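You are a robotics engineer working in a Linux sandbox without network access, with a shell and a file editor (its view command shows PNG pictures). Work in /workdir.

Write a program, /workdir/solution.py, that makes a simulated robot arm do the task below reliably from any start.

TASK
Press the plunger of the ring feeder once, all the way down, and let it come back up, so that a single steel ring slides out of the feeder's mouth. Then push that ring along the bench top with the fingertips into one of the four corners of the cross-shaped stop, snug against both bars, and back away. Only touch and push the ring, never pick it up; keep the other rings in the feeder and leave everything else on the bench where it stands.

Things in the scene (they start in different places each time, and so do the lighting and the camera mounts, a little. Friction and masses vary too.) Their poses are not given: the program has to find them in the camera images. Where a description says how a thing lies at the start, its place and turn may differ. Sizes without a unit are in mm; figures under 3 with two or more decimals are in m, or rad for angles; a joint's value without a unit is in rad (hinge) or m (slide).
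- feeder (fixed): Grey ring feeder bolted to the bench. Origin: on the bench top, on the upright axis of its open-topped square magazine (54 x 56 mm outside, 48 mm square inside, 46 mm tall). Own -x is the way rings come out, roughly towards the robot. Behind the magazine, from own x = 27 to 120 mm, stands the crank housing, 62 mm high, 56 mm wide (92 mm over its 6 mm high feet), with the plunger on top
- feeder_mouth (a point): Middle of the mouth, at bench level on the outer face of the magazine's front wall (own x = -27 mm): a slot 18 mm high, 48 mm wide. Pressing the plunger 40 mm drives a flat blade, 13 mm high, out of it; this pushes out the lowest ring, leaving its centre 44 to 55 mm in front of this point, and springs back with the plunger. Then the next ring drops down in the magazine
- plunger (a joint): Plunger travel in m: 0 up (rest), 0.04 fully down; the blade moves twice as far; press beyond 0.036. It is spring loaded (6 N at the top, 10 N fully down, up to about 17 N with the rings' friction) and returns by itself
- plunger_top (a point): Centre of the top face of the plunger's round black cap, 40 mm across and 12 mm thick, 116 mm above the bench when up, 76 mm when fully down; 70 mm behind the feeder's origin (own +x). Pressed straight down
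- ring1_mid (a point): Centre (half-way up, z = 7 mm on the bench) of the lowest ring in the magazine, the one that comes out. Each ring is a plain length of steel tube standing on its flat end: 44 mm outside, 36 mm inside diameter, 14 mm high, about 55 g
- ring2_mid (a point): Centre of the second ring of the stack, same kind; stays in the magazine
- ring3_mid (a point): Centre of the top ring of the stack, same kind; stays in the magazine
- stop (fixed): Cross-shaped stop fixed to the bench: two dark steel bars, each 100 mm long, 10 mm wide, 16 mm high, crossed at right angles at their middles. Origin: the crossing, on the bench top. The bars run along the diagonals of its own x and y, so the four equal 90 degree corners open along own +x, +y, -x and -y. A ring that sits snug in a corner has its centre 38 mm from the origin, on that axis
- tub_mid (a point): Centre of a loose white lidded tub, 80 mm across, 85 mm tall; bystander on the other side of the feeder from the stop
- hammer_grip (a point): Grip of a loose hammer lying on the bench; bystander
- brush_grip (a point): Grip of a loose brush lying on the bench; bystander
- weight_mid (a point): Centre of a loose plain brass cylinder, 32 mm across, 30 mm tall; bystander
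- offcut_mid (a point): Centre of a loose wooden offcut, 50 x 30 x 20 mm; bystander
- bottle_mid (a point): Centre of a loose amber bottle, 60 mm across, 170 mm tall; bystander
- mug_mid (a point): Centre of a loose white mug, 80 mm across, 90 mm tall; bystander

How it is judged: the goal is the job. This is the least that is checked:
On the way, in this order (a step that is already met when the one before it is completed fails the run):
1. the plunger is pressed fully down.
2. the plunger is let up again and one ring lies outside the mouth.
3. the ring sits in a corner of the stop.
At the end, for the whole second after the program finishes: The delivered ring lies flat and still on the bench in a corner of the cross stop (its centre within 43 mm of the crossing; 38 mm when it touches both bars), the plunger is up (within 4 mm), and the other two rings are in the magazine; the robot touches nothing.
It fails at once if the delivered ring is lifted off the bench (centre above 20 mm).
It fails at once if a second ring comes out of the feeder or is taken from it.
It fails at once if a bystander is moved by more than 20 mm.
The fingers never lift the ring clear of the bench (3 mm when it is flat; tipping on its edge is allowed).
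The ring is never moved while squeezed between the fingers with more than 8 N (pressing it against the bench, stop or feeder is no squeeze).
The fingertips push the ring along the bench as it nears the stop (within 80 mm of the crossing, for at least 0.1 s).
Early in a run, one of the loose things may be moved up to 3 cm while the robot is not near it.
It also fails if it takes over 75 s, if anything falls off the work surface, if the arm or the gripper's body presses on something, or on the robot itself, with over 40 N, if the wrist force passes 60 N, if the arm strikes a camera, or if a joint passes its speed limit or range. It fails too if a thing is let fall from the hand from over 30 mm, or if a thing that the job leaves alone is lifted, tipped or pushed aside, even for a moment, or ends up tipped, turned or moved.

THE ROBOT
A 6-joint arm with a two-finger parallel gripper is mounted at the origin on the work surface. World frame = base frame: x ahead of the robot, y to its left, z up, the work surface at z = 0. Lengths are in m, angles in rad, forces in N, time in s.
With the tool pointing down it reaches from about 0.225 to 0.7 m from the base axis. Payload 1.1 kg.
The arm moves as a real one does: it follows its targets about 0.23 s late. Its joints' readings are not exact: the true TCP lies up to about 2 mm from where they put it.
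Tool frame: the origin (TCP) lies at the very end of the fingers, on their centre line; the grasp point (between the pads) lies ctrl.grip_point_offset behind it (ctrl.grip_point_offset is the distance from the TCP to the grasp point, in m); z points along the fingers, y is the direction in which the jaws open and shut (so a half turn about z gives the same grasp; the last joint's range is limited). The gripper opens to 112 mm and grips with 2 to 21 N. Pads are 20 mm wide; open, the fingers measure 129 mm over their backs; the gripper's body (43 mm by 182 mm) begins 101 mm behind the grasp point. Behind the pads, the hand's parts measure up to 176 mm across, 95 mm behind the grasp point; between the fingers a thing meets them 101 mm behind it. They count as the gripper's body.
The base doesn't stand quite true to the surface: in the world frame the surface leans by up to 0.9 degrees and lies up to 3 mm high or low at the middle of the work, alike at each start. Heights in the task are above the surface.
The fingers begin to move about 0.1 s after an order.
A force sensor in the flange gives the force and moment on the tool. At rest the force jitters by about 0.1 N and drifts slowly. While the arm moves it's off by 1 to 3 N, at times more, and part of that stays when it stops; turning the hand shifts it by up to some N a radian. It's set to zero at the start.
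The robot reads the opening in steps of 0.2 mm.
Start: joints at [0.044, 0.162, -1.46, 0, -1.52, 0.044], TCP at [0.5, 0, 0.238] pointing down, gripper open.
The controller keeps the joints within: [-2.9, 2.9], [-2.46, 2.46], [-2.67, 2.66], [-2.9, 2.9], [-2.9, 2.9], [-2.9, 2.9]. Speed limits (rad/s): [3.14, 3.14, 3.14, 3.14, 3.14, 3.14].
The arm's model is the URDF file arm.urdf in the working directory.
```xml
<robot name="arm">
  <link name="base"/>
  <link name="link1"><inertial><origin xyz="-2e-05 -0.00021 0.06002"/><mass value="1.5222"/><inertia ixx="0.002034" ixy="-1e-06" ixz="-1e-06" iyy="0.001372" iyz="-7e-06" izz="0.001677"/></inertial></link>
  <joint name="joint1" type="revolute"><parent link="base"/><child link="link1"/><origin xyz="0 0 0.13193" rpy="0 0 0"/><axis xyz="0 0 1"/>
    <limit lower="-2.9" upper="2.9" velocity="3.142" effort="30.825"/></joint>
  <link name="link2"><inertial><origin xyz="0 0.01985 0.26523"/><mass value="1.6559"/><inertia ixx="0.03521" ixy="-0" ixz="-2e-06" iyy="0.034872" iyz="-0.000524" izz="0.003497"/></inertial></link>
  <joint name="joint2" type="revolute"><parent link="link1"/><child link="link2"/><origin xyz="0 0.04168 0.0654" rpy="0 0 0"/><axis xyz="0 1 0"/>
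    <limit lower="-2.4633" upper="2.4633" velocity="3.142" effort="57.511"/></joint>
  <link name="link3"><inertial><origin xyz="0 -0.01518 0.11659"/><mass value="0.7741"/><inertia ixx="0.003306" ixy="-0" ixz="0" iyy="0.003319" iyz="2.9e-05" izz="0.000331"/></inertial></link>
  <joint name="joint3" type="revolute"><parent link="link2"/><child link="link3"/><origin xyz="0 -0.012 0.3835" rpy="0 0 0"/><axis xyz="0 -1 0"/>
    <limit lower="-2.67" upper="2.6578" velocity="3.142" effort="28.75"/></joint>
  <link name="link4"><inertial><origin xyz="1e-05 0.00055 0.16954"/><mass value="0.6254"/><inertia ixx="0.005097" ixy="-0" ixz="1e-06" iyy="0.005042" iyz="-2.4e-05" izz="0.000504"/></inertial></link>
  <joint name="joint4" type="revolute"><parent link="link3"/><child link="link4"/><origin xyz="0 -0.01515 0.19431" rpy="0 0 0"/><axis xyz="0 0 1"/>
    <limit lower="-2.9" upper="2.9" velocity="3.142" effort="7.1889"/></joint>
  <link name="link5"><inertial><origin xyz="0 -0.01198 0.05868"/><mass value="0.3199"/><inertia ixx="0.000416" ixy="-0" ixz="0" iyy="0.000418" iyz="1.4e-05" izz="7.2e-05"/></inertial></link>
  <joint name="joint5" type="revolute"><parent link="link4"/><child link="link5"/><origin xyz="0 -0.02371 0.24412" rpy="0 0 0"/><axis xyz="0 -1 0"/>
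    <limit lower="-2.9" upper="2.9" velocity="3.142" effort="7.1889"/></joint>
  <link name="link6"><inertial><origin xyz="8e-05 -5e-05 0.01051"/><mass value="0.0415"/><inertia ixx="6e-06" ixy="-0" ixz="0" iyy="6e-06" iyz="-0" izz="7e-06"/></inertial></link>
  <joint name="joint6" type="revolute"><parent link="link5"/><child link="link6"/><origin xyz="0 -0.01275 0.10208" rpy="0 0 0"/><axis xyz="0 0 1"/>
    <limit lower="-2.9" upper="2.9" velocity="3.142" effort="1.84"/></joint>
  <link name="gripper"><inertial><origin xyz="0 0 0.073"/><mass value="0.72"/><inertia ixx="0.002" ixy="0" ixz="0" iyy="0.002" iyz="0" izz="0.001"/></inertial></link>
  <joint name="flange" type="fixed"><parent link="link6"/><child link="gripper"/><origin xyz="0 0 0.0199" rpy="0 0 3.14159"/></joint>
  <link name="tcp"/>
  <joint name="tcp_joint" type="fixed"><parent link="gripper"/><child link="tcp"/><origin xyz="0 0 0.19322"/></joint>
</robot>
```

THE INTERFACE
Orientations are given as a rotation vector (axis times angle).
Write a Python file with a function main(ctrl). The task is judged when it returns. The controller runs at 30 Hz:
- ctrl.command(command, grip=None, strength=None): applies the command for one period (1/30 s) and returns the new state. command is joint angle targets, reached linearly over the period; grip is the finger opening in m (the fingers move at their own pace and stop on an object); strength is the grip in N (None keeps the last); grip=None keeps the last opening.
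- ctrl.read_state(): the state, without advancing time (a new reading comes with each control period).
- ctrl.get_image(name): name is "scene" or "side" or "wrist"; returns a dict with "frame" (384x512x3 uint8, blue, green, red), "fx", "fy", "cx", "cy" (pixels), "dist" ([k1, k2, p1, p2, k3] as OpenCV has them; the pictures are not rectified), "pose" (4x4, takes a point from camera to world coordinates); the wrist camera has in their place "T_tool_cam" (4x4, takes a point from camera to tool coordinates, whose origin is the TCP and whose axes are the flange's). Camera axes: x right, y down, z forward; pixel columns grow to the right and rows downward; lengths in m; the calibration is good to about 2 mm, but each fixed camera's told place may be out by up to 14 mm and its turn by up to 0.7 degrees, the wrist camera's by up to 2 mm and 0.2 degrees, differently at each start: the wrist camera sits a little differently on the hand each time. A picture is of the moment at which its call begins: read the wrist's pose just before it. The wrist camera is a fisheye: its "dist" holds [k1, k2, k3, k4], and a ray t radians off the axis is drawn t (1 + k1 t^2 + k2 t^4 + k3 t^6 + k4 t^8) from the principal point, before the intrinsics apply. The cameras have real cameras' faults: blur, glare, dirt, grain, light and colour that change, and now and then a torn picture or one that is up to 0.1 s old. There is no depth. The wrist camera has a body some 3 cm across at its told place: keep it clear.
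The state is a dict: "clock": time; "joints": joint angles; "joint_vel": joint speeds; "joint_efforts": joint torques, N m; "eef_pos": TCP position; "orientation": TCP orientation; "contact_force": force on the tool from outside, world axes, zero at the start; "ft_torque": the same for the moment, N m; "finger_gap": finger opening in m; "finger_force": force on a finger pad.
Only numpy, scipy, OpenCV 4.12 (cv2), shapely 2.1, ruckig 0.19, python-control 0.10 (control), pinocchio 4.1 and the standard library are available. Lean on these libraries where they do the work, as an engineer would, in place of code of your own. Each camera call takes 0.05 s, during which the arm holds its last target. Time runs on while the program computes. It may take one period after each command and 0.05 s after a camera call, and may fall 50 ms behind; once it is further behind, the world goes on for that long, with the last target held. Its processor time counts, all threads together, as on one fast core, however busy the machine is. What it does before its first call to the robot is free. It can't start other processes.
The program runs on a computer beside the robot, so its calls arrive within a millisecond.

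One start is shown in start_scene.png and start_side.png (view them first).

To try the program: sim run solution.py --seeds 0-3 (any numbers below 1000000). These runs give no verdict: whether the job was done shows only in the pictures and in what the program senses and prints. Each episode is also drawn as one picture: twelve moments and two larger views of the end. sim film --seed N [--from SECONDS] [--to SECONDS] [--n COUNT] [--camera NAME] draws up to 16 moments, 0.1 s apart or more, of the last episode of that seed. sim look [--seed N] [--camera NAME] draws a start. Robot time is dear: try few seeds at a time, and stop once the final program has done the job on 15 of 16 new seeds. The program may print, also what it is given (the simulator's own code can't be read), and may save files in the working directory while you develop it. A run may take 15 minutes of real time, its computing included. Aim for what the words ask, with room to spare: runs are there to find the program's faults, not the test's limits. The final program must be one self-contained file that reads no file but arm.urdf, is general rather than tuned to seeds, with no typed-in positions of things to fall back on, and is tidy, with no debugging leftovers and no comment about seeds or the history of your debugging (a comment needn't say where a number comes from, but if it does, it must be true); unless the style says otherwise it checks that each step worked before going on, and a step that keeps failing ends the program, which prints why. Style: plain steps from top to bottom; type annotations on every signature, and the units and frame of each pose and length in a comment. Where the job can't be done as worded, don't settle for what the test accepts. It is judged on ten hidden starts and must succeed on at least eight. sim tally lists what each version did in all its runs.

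View /workdir/start_scene.png

View /workdir/start_side.png

```bash
cd /workdir; ls -la; sim --help; sim run --help; sim look --help; sim film --help; nproc; python -V; cat arm.urdf | head -50
```

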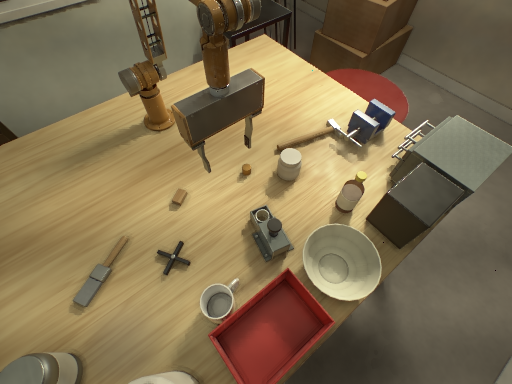

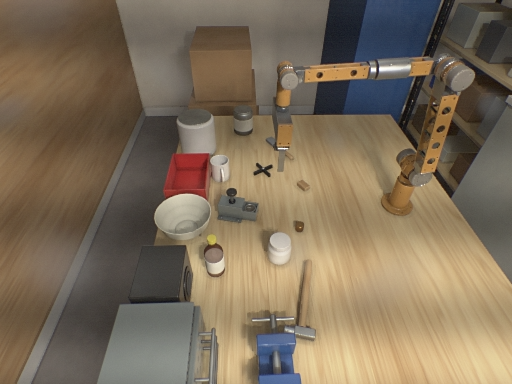

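```text
total 500
drwxr-xr-x  3 agent agent   4096 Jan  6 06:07 .
drwxr-xr-x 23 root  root    4096 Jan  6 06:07 ..
-rw-r--r--  1 agent agent   3012 Jan  1  1970 arm.urdf
drwxr-xr-x  2 agent agent   4096 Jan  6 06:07 pics
-rw-r--r--  1 agent agent 235737 Jan  1  1970 start_scene.png
-rw-r--r--  1 agent agent 257050 Jan  1  1970 start_side.png
usage: sim [-h] {run,look,film,tally} ...

positional arguments:
  {run,look,film,tally}

options:
  -h, --help            show this help message and exit
usage: sim run [-h] [--seeds SEEDS] [--film] program

positional arguments:
  program

options:
  -h, --help     show this help message and exit
  --seeds SEEDS
  --film
usage: sim look [-h] [--seed SEED] [--camera CAMERA]

options:
  -h, --help       show this help message and exit
  --seed SEED
  --camera CAMERA
usage: sim film [-h] [--seed SEED] [--from START] [--to STOP] [--n N]
                [--camera CAMERA]

options:
  -h, --help       show this help message and exit
  --seed SEED
  --from START
  --to STOP
  --n N
  --camera CAMERA
4
Python 3.13.15
<robot name="arm">
  <link name="base"/>
  <link name="link1"><inertial><origin xyz="-2e-05 -0.00021 0.06002"/><mass value="1.5222"/><inertia ixx="0.002034" ixy="-1e-06" ixz="-1e-06" iyy="0.001372" iyz="-7e-06" izz="0.001677"/></inertial></link>
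  <joint name="joint1" type="revolute"><parent link="base"/><child link="link1"/><origin xyz="0 0 0.13193" rpy="0 0 0"/><axis xyz="0 0 1"/>
    <limit lower="-2.9" upper="2.9" velocity="3.142" effort="30.825"/></joint>
  <link name="link2"><inertial><origin xyz="0 0.01985 0.26523"/><mass value="1.6559"/><inertia ixx="0.03521" ixy="-0" ixz="-2e-06" iyy="0.034872" iyz="-0.000524" izz="0.003497"/></inertial></link>
  <joint name="joint2" type="revolute"><parent link="link1"/><child link="link2"/><origin xyz="0 0.04168 0.0654" rpy="0 0 0"/><axis xyz="0 1 0"/>
    <limit lower="-2.4633" upper="2.4633" velocity="3.142" effort="57.511"/></joint>
  <link name="link3"><inertial><origin xyz="0 -0.01518 0.11659"/><mass value="0.7741"/><inertia ixx="0.003306" ixy="-0" ixz="0" iyy="0.003319" iyz="2.9e-05" izz="0.000331"/></inertial></link>
  <joint name="joint3" type="revolute"><parent link="link2"/><child link="link3"/><origin xyz="0 -0.012 0.3835" rpy="0 0 0"/><axis xyz="0 -1 0"/>
    <limit lower="-2.67" upper="2.6578" velocity="3.142" effort="28.75"/></joint>
  <link name="link4"><inertial><origin xyz="1e-05 0.00055 0.16954"/><mass value="0.6254"/><inertia ixx="0.005097" ixy="-0" ixz="1e-06" iyy="0.005042" iyz="-2.4e-05" izz="0.000504"/></inertial></link>
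  <joint name="joint4" type="revolute"><parent link="link3"/><child link="link4"/><origin xyz="0 -0.01515 0.19431" rpy="0 0 0"/><axis xyz="0 0 1"/>
    <limit lower="-2.9" upper="2.9" velocity="3.142" effort="7.1889"/></joint>
  <link name="link5"><inertial><origin xyz="0 -0.01198 0.05868"/><mass value="0.3199"/><inertia ixx="0.000416" ixy="-0" ixz="0" iyy="0.000418" iyz="1.4e-05" izz="7.2e-05"/></inertial></link>
  <joint name="joint5" type="revolute"><parent link="link4"/><child link="link5"/><origin xyz="0 -0.02371 0.24412" rpy="0 0 0"/><axis xyz="0 -1 0"/>
    <limit lower="-2.9" upper="2.9" velocity="3.142" effort="7.1889"/></joint>
  <link name="link6"><inertial><origin xyz="8e-05 -5e-05 0.01051"/><mass value="0.0415"/><inertia ixx="6e-06" ixy="-0" ixz="0" iyy="6e-06" iyz="-0" izz="7e-06"/></inertial></link>
  <joint name="joint6" type="revolute"><parent link="link5"/><child link="link6"/><origin xyz="0 -0.01275 0.10208" rpy="0 0 0"/><axis xyz="0 0 1"/>
    <limit lower="-2.9" upper="2.9" velocity="3.142" effort="1.84"/></joint>
  <link name="gripper"><inertial><origin xyz="0 0 0.073"/><mass value="0.72"/><inertia ixx="0.002" ixy="0" ixz="0" iyy="0.002" iyz="0" izz="0.001"/></inertial></link>
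  <joint name="flange" type="fixed"><parent link="link6"/><child link="gripper"/><origin xyz="0 0 0.0199" rpy="0 0 3.14159"/></joint>
  <link name="tcp"/>
  <joint name="tcp_joint" type="fixed"><parent link="gripper"/><child link="tcp"/><origin xyz="0 0 0.19322"/></joint>
</robot>
```

```bash
cd /workdir; for s in 1 2 3 4 5 6; do sim look --seed $s; done; sim look --seed 1 --camera wrist; ls pics; sim tally
```

```text
picture: /workdir/pics/look_1.png
picture: /workdir/pics/look_2.png
picture: /workdir/pics/look_3.png
picture: /workdir/pics/look_4.png
picture: /workdir/pics/look_5.png
picture: /workdir/pics/look_6.png
picture: /workdir/pics/look_7.png
look_1.png
look_2.png
look_3.png
look_4.png
look_5.png
look_6.png
look_7.png
no runs yet
```

```bash
cd /workdir; python -c "
import cv2,numpy as np
ims=[cv2.imread(f'pics/look_{i}.png') for i in range(1,8)]
print([i.shape for i in ims])
"
```

View /workdir/pics/look_1.png

View /workdir/pics/look_7.png

```text
[(384, 512, 3), (384, 512, 3), (384, 512, 3), (384, 512, 3), (384, 512, 3), (384, 512, 3), (384, 512, 3)]
```

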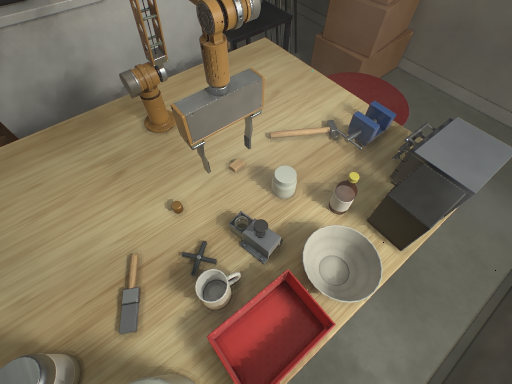

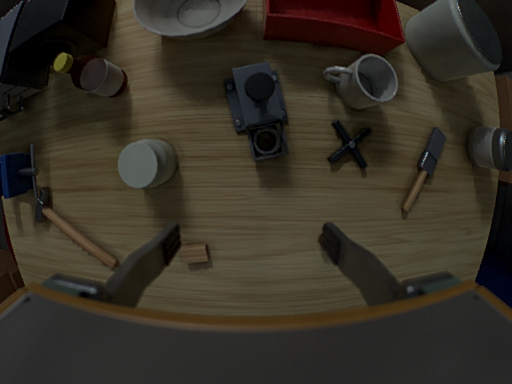

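```bash
cd /workdir; for s in 2 3 4 5 6 7 8 9 10; do sim look --seed $s --camera wrist; done; python -c "
import cv2,numpy as np
ims=[cv2.imread(f'pics/look_{i}.png') for i in range(1,7)]
cv2.imwrite('m1.png',np.vstack([np.hstack(ims[:3]),np.hstack(ims[3:])]))
ims=[cv2.imread(f'pics/look_{i}.png') for i in range(8,17)]
cv2.imwrite('m2.png',np.vstack([np.hstack(ims[:3]),np.hstack(ims[3:6]),np.hstack(ims[6:])]))
"
```

View /workdir/m1.png

View /workdir/m2.png

```text
picture: /workdir/pics/look_8.png
picture: /workdir/pics/look_9.png
picture: /workdir/pics/look_10.png
picture: /workdir/pics/look_11.png
picture: /workdir/pics/look_12.png
picture: /workdir/pics/look_13.png
picture: /workdir/pics/look_14.png
picture: /workdir/pics/look_15.png
picture: /workdir/pics/look_16.png
```

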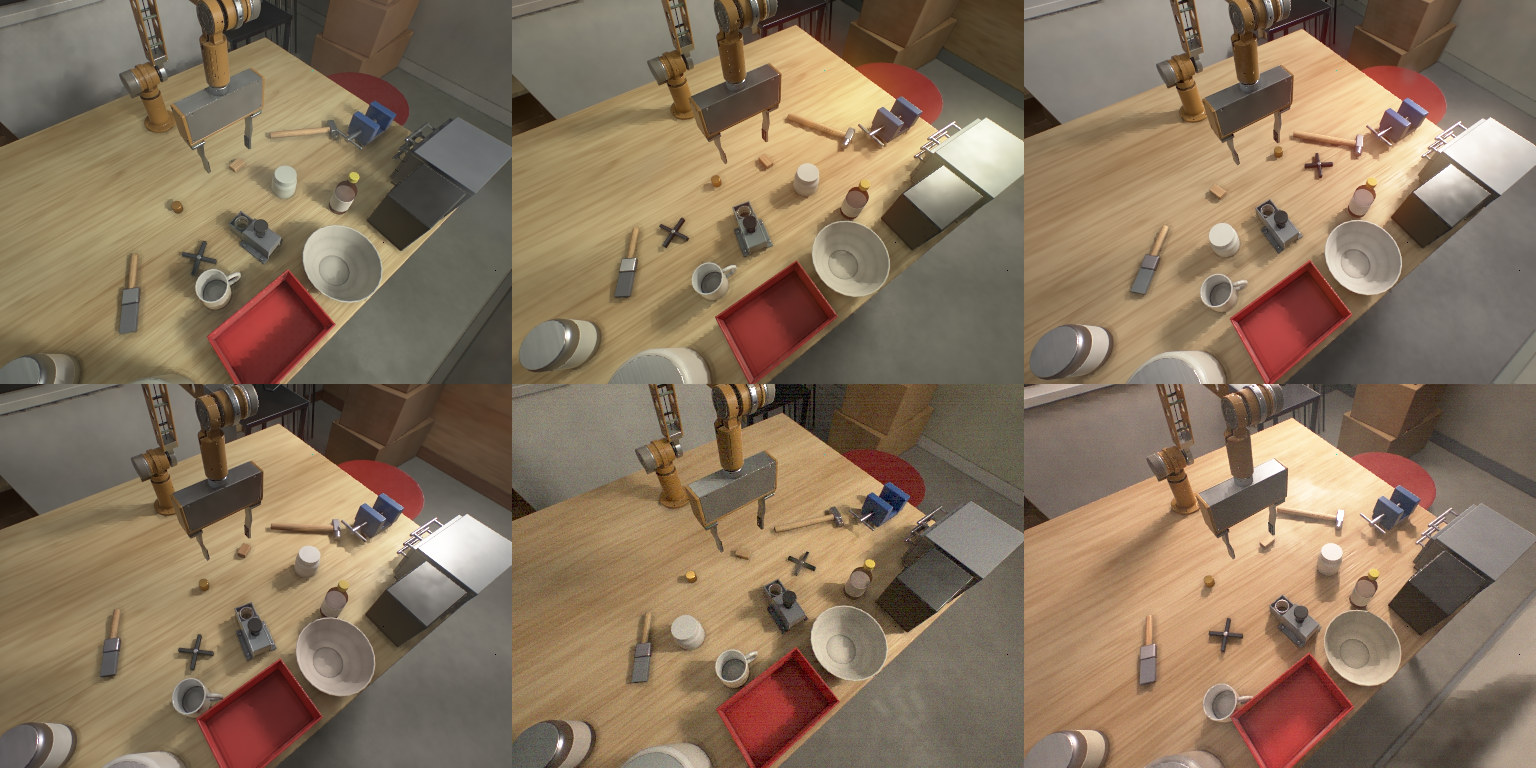

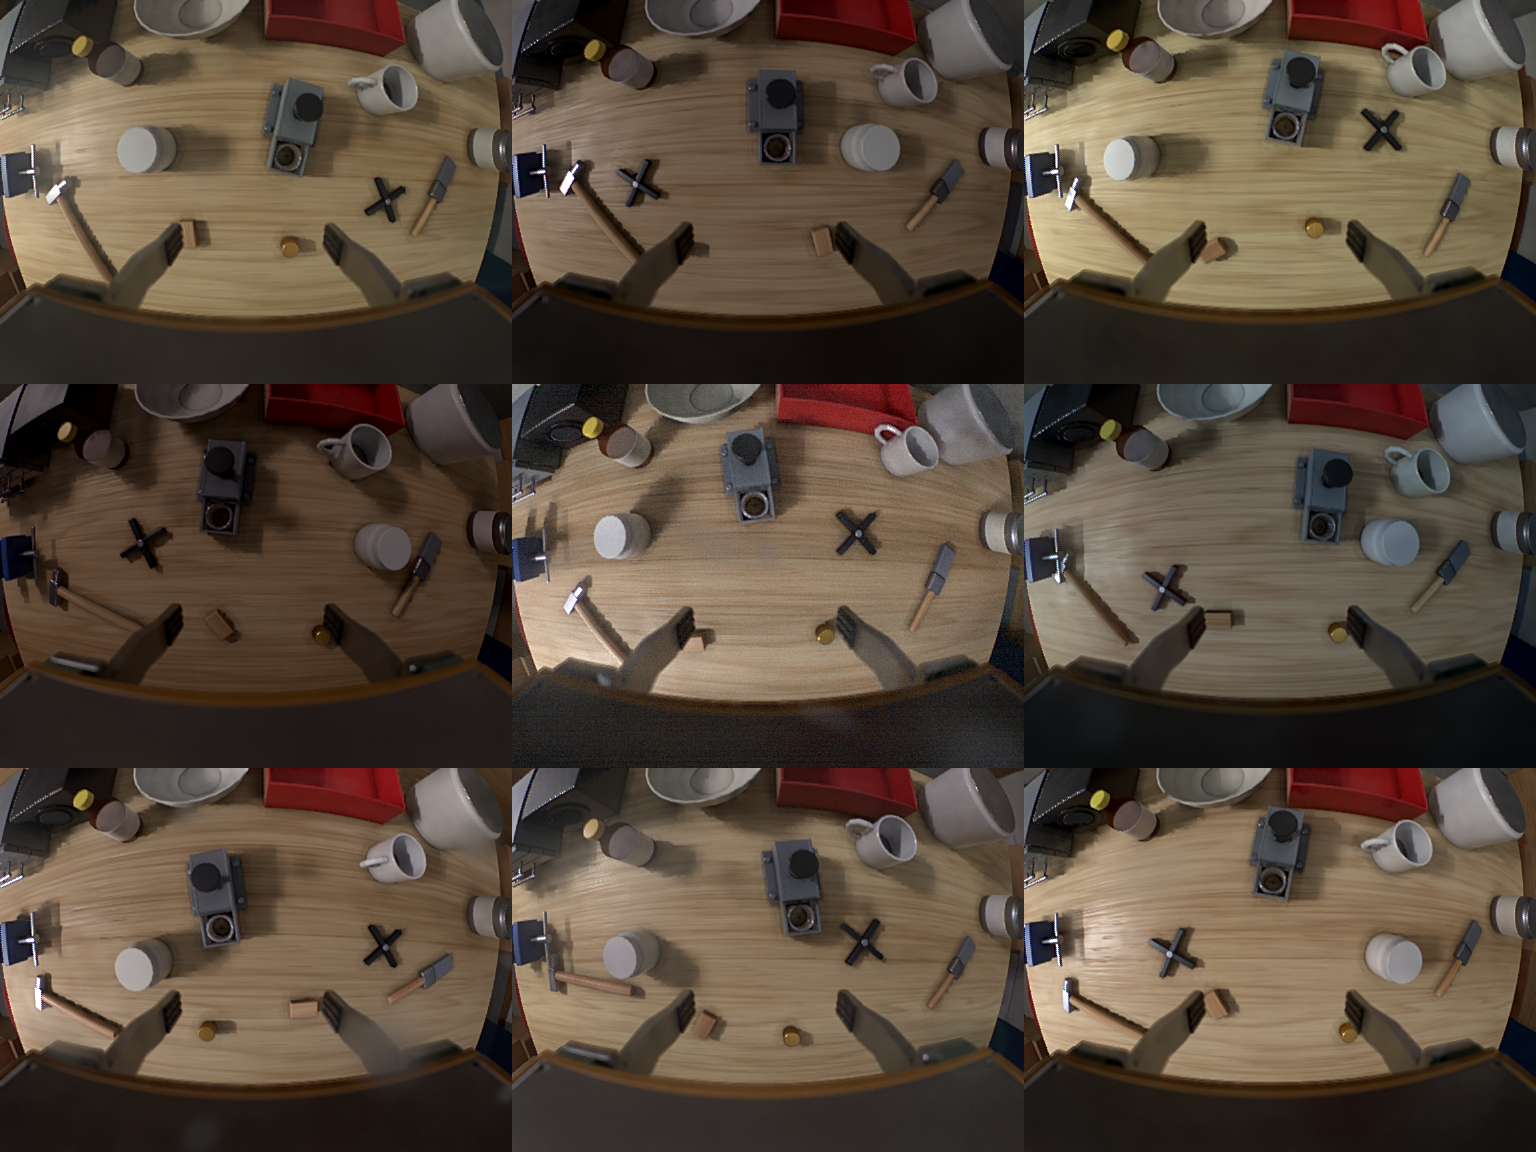

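```bash
cd /workdir; mkdir -p data; cat > probe.py <<'E'
import numpy as np, pinocchio as pin, pickle, time, os
from scipy.spatial.transform import Rotation as Rot
model=pin.buildModelFromUrdf('arm.urdf'); data=model.createData(); fid=model.getFrameId('tcp')
def fk(q):
    pin.framesForwardKinematics(model,data,q); return data.oMf[fid].copy()
def ik(T,q):
    q=q.copy()
    for _ in range(30):
        e=pin.log6(fk(q).actInv(T)).vector
        if np.linalg.norm(e)<1e-6: break
        q+=np.linalg.solve(pin.computeFrameJacobian(model,data,q,fid),e)
    return q
def main(ctrl):
    s=ctrl.read_state(); print(s, ctrl.grip_point_offset)
    q=np.array(s['joints']); T0=fk(q); print(T0)
    R0=np.diag([-1.,1,-1]) if T0.rotation[0,0]<0 else np.diag([1.,-1,-1])
    out=[]
    def snap(names=('wrist',)):
        for n in names:
            s=ctrl.read_state(); im=ctrl.get_image(n); out.append((n,s,im))
    snap(('wrist','wrist','scene','side'))
    print({k:v for k,v in out[0][2].items() if k!='frame'})
    def go(p,yaw,grip,T=1.5):
        nonlocal q
        q1=ik(pin.SE3(Rot.from_euler('z',yaw).as_matrix()@R0,np.array(p)),q)
        n=int(T*30)
        for i in range(1,n+1):
            u=i/n; ctrl.command(q+(q1-q)*(10*u**3-15*u**4+6*u**5),grip=grip)
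        q=q1
        for i in range(20):
            s=ctrl.command(q)
            if i in(5,10,19): print(i,np.round(1000*(s['eef_pos']-np.array(p)),2),np.round(s['contact_force'],2))
    for p,yaw,g in [((0.45,0,0.15),0,0.),((0.38,0.14,0.12),0,0.026),((0.38,0,0.12),0,0.026),((0.38,-0.14,0.12),0,0.11),((0.33,0,0.2),0,0.11)]:
        go(p,yaw,g); snap(('wrist','wrist','side'))
    pickle.dump(out,open(f'data/p_{time.time():.0f}_{os.getpid()}.pkl','wb'))
E
sim run probe.py --seeds 1-3; ls data pics
```

```text
seed 1: ran (13.08 s)
  peaks (forces smoothed over 0.04 s; joint_speed as a share of its limit): {'wrist_N': 0.76, 'joint_speed': 0.15}
  printed:
    {'clock': 0.0, 'joints': array([ 0.04633178,  0.16150734, -1.45996583,  0.00283161, -1.52047894,
            0.04368721]), 'joint_vel': array([ 2.05927766e-03, -1.60043079e-05, -5.33729833e-04,  6.38643243e-04,
           -3.47848252e-03, -4.80924812e-04]), 'joint_efforts': array([-8.70031801e-02, -1.19763209e+01,  9.05059378e+00, -4.41588305e-01,
            7.47241708e-05,  6.01556757e-03]), 'eef_pos': array([0.49985628, 0.00211475, 0.23832857]), 'orientation': array([-3.13878114e+00, -3.92605476e-03,  7.63265693e-04]), 'contact_force': array([0., 0., 0.]), 'ft_torque': array([0.00820061, 0.00546676, 0.00309008]), 'finger_force': 0.0, 'finger_gap': 0.111584} 0.0115
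      R =
        0.999997    0.0025036 -0.000489857
      0.00250497    -0.999993   0.00280835
    -0.000482823  -0.00280956    -0.999996
      p =   0.499856 0.00211475   0.238329
    
    {'fx': 240.1632, 'fy': 240.3296, 'cx': 248.4184, 'cy': 201.7048, 'dist': array([-0.02291,  0.00038, -0.00085, -0.00023]), 'T_tool_cam': array([[-8.68741817e-04, -9.73564103e-01, -2.28412307e-01,
             6.59552343e-02],
           [ 9.99999006e-01, -5.92167971e-04, -1.27938585e-03,
            -3.07275366e-03],
           [ 1.11030569e-03, -2.28413192e-01,  9.73563650e-01,
            -1.74080098e-01],
           [ 0.00000000e+00,  0.00000000e+00,  0.00000000e+00,
             1.00000000e+00]])}
    5 [0.47 0.05 0.93] [0.35 0.29 0.42]
    10 [0.15 0.02 0.31] [-0.2   0.45  0.4 ]
    19 [ 0.03 -0.01  0.06] [0.3  0.19 0.11]
    5 [ 0.76 -0.98  0.33] [ 0.23 -0.19 -0.19]
    10 [ 0.29 -0.47  0.11] [ 0.22  0.41 -0.2 ]
    19 [ 0.1  -0.16  0.02] [ 0.19  0.41 -0.33]
    5 [-0.04  0.99  0.01] [ 0.31  0.78 -0.2 ]
    10 [-0.07  0.52  0.  ] [0.35 0.6  0.04]
    19 [-0.04  1.45  0.01] [0.72 0.61 0.1 ]
    5 [-0.02  0.98 -0.04] [0.17 0.66 0.14]
    10 [ 0.1   0.55 -0.01] [-0.06  0.65 -0.14]
    19 [ 0.48  1.34 -0.  ] [-0.12  0.83 -0.05]
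    5 [ 0.79 -0.77 -0.51] [ 0.66 -0.15 -0.24]
    10 [ 0.13 -0.24 -0.21] [ 0.3   0.09 -0.26]
    19 [-0.01 -0.1  -0.05] [ 0.5  -0.08 -0.12]
seed 2: ran (13.08 s)
  peaks (forces smoothed over 0.04 s; joint_speed as a share of its limit): {'wrist_N': 0.76, 'joint_speed': 0.15}
  printed:
    {'clock': 0.0, 'joints': array([ 0.04636718,  0.16150825, -1.45994892,  0.00285534, -1.52050756,
            0.04370831]), 'joint_vel': array([ 0.00195185, -0.00055384,  0.00074968,  0.0009853 , -0.00389589,
           -0.00186598]), 'joint_efforts': array([-8.83773261e-02, -1.19820007e+01,  9.04715286e+00, -4.42673666e-01,
           -6.46090145e-03, -4.62628239e-03]), 'eef_pos': array([0.49985255, 0.00213976, 0.23833468]), 'orientation': array([-3.13875802e+00, -3.94669001e-03,  7.84813084e-04]), 'contact_force': array([0., 0., 0.]), 'ft_torque': array([-0.00012589,  0.00119137,  0.0008984 ]), 'finger_force': 0.0, 'finger_gap': 0.111584} 0.0115
      R =
        0.999997   0.00251675 -0.000503638
      0.00251816    -0.999993   0.00283142
    -0.000496508  -0.00283268    -0.999996
      p =   0.499853 0.00213976   0.238335
    
    {'fx': 240.1632, 'fy': 240.3296, 'cx': 248.4184, 'cy': 201.7048, 'dist': array([-0.02291,  0.00038, -0.00085, -0.00023]), 'T_tool_cam': array([[-8.68741817e-04, -9.73564103e-01, -2.28412307e-01,
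             6.59562855e-02],
           [ 9.99999006e-01, -5.92167971e-04, -1.27938585e-03,
            -3.06989270e-03],
           [ 1.11030569e-03, -2.28413192e-01,  9.73563650e-01,
            -1.74080217e-01],
           [ 0.00000000e+00,  0.00000000e+00,  0.00000000e+00,
             1.00000000e+00]])}
    5 [0.46 0.06 0.93] [ 0.05 -0.19  0.3 ]
    10 [0.16 0.02 0.31] [ 0.27 -0.31 -0.04]
    19 [-0.    0.01  0.  ] [ 0.02 -0.05  0.18]
    5 [ 0.77 -0.97  0.36] [ 0.34 -0.16  0.26]
    10 [ 0.29 -0.46  0.1 ] [ 0.68 -0.47  0.62]
    19 [ 0.08 -0.16  0.02] [ 0.73 -0.44  0.67]
    5 [-0.03  0.98  0.03] [ 0.42 -0.22 -0.17]
    10 [-0.06  0.52  0.01] [-0.07  0.07 -0.21]
    19 [-0.04  1.45  0.01] [ 0.23 -0.    0.02]
    5 [-0.02  0.98 -0.05] [ 0.18 -0.03 -0.02]
    10 [ 0.1   0.58 -0.02] [ 0.24 -0.09 -0.11]
    19 [0.5  1.35 0.02] [-0.08 -0.45 -0.29]
    5 [ 0.76 -0.77 -0.53] [ 0.05 -0.05  0.03]
    10 [ 0.15 -0.25 -0.2 ] [ 0.04 -0.18 -0.14]
    19 [-0.01 -0.1  -0.04] [ 0.01 -0.38 -0.09]
seed 3: ran (13.08 s)
  peaks (forces smoothed over 0.04 s; joint_speed as a share of its limit): {'wrist_N': 0.76, 'joint_speed': 0.15}
  printed:
    {'clock': 0.0, 'joints': array([ 0.04634167,  0.16150351, -1.45997519,  0.00285235, -1.52044354,
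            0.04367335]), 'joint_vel': array([ 0.00180999,  0.00026255,  0.00029615,  0.00115678, -0.00458803,
           -0.00166369]), 'joint_efforts': array([-9.37703111e-02, -1.19915434e+01,  9.04570123e+00, -4.35444706e-01,
           -3.42028853e-03, -9.08852702e-04]), 'eef_pos': array([0.49986376, 0.00212658, 0.23832565]), 'orientation': array([-3.13875908e+00, -3.96156782e-03,  7.17871439e-04]), 'contact_force': array([0., 0., 0.]), 'ft_torque': array([-0.00645589,  0.00101117,  0.00492148]), 'finger_force': 0.0, 'finger_gap': 0.111584} 0.0115
      R =
        0.999997   0.00252629 -0.000460995
      0.00252758    -0.999993   0.00283041
    -0.000453841  -0.00283157    -0.999996
      p =   0.499864 0.00212658   0.238326
    
    {'fx': 240.1632, 'fy': 240.3296, 'cx': 248.4184, 'cy': 201.7048, 'dist': array([-0.02291,  0.00038, -0.00085, -0.00023]), 'T_tool_cam': array([[-8.68741817e-04, -9.73564103e-01, -2.28412307e-01,
             6.59552521e-02],
           [ 9.99999006e-01, -5.92167971e-04, -1.27938585e-03,
            -3.07312124e-03],
           [ 1.11030569e-03, -2.28413192e-01,  9.73563650e-01,
            -1.74080148e-01],
           [ 0.00000000e+00,  0.00000000e+00,  0.00000000e+00,
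             1.00000000e+00]])}
    5 [0.46 0.06 0.93] [-0.02 -0.75 -0.48]
    10 [ 0.16 -0.01  0.32] [-0.12 -0.51 -0.39]
    19 [0.01 0.   0.04] [ 0.51 -0.55 -0.43]
    5 [ 0.76 -0.97  0.35] [ 0.54 -0.3  -0.31]
    10 [ 0.31 -0.47  0.1 ] [-0.24 -0.6  -0.24]
    19 [ 0.08 -0.17  0.02] [-0.1  -0.29 -0.04]
    5 [-0.05  0.98  0.03] [-0.48  0.4   0.06]
    10 [-0.06  0.54  0.01] [-0.14  0.56  0.25]
    19 [-0.03  1.43  0.02] [ 0.04 -0.2  -0.19]
    5 [-0.01  0.99 -0.05] [-0.2   0.27 -0.58]
    10 [ 0.09  0.55 -0.01] [ 0.05  0.33 -0.76]
    19 [0.49 1.35 0.  ] [-0.53 -0.3  -0.62]
    5 [ 0.79 -0.77 -0.5 ] [ 0.2  -0.3  -0.87]
    10 [ 0.16 -0.25 -0.21] [ 0.18 -0.39 -1.  ]
    19 [-0.01 -0.11 -0.04] [-0.08 -0.38 -0.82]
seed 1 drawn, picture: /workdir/pics/film_3_1.png
seed 2 drawn, picture: /workdir/pics/film_3_2.png
seed 3 drawn, picture: /workdir/pics/film_3_3.png
3 run
data:
p_1799215854_1896.pkl
p_1799215857_1892.pkl
p_1799215857_1893.pkl

pics:
film_3_1.png
film_3_2.png
film_3_3.png
look_1.png
look_10.png
look_11.png
look_12.png
look_13.png
look_14.png
look_15.png
look_16.png
look_2.png
look_3.png
look_4.png
look_5.png
look_6.png
look_7.png
look_8.png
look_9.png
```

```bash
cd /workdir; python -c "
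import cv2,numpy as np,pickle,glob
fs=sorted(glob.glob('data/p_*'))
o=pickle.load(open(fs[0],'rb'))
ims=[o[i][2]['frame'] for i in (4,7,10,13,16,9)]
cv2.imwrite('m1.png',np.vstack([np.hstack(ims[:3]),np.hstack(ims[3:])]))
for f in fs:
  o=pickle.load(open(f,'rb'))
  print(o[2][2]['pose'],o[3][2]['pose'],o[2][2]['fx'],o[2][2]['dist'])
"
```

View /workdir/m1.png

```text
[[ 0.57309554  0.70549819 -0.41693382  0.8853038 ]
 [ 0.81948276 -0.49146077  0.29481234 -0.19628537]
 [ 0.00308295 -0.51062572 -0.85979758  0.75691824]
 [ 0.          0.          0.          1.        ]] [[-0.99882713  0.03039707 -0.03768801  0.58549893]
 [ 0.04830781  0.67826932 -0.73322376  0.87573181]
 [ 0.00327477 -0.73418441 -0.67894221  0.89426176]
 [ 0.          0.          0.          1.        ]] 263.04 [-0.0076  0.0103  0.      0.      0.    ]
[[ 0.61900257  0.66374857 -0.41984956  0.87301208]
 [ 0.78520381 -0.51140181  0.34917498 -0.21411123]
 [ 0.01705257 -0.54580768 -0.83773694  0.73102545]
 [ 0.          0.          0.          1.        ]] [[-0.99660264  0.06676042 -0.04823092  0.60591025]
 [ 0.08131586  0.70464215 -0.70488805  0.85761343]
 [-0.01307308 -0.70641524 -0.70767691  0.90503873]
 [ 0.          0.          0.          1.        ]] 263.04 [-0.0076  0.0103  0.      0.      0.    ]
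[[ 0.55696884  0.71604118 -0.42079774  0.88347868]
 [ 0.83052958 -0.47865204  0.28480316 -0.18263607]
 [ 0.0025151  -0.50811145 -0.86128765  0.75517863]
 [ 0.          0.          0.          1.        ]] [[-0.99948533  0.02483693 -0.02030274  0.6043739 ]
 [ 0.03194574  0.71295129 -0.7004855   0.86627534]
 [-0.00292305 -0.70077357 -0.71337779  0.92828346]
 [ 0.          0.          0.          1.        ]] 263.04 [-0.0076  0.0103  0.      0.      0.    ]
```

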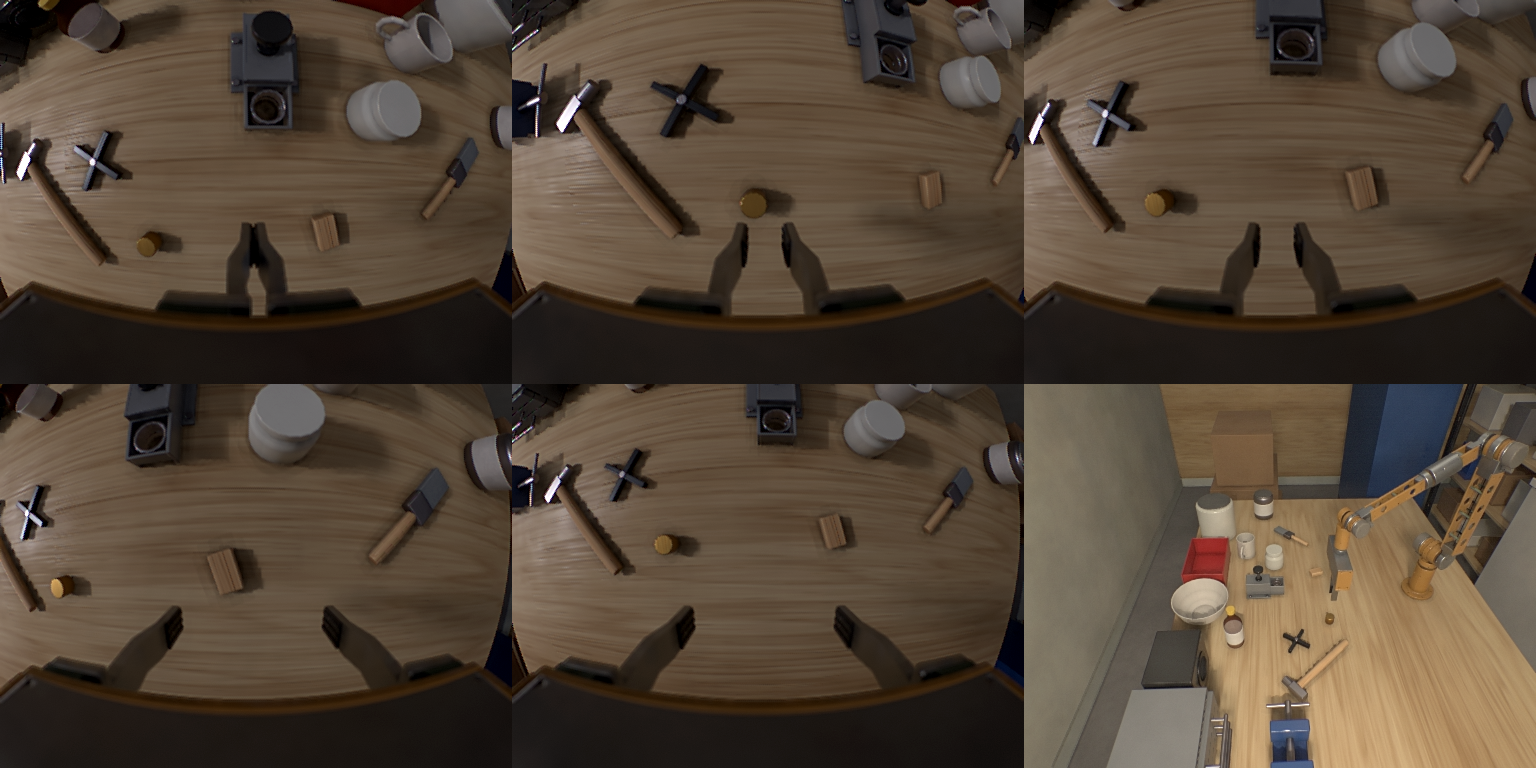

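```bash
cd /workdir; cat > dev.py <<'E'
import cv2,numpy as np,pickle,glob
from scipy.spatial.transform import Rotation as Rot
def campose(s,im):
    T=np.eye(4);T[:3,:3]=Rot.from_rotvec(s['orientation']).as_matrix();T[:3,3]=s['eef_pos'];return T@im['T_tool_cam']
def proj(T,im,P):
    c=(P-T[:3,3])@T[:3,:3]; r=np.hypot(c[...,0],c[...,1])+1e-9;t=np.arctan2(r,c[...,2]);k=im['dist']
    d=t*(1+k[0]*t**2+k[1]*t**4+k[2]*t**6+k[3]*t**8)/r
    return np.stack([im['cx']+im['fx']*d*c[...,0],im['cy']+im['fy']*d*c[...,1]],-1).astype(np.float32)
def ortho(s,im,z,x0=.75,x1=.25,y0=.45,y1=-.45,res=.001):
    X,Y=np.meshgrid(np.arange(x0,x1,-res),np.arange(y0,y1,-res),indexing='ij')
    uv=proj(campose(s,im),im,np.stack([X,Y,0*X+z],-1))
    return cv2.remap(im['frame'],uv,None,cv2.INTER_CUBIC)
def gain(a): return np.clip(a*(150/np.percentile(a,80)),0,255).astype(np.uint8)
E
python -c "
from dev import *
fs=sorted(glob.glob('data/p_*'))
rows=[]
for f in fs:
  o=pickle.load(open(f,'rb'))
  rows.append(np.hstack([gain(ortho(*o[i][1:],0)) for i in (0,4)]))
cv2.imwrite('m1.png',np.vstack(rows))
rows=[]
for f in fs:
  o=pickle.load(open(f,'rb'))
  rows.append(np.hstack([gain(ortho(*o[i][1:],z,.72,.48,.12,-.12,.0005)) for i,z in ((0,.046),(4,.046),(4,.116))]))
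cv2.imwrite('m2.png',np.vstack(rows))
"
```

View /workdir/m1.png

View /workdir/m2.png

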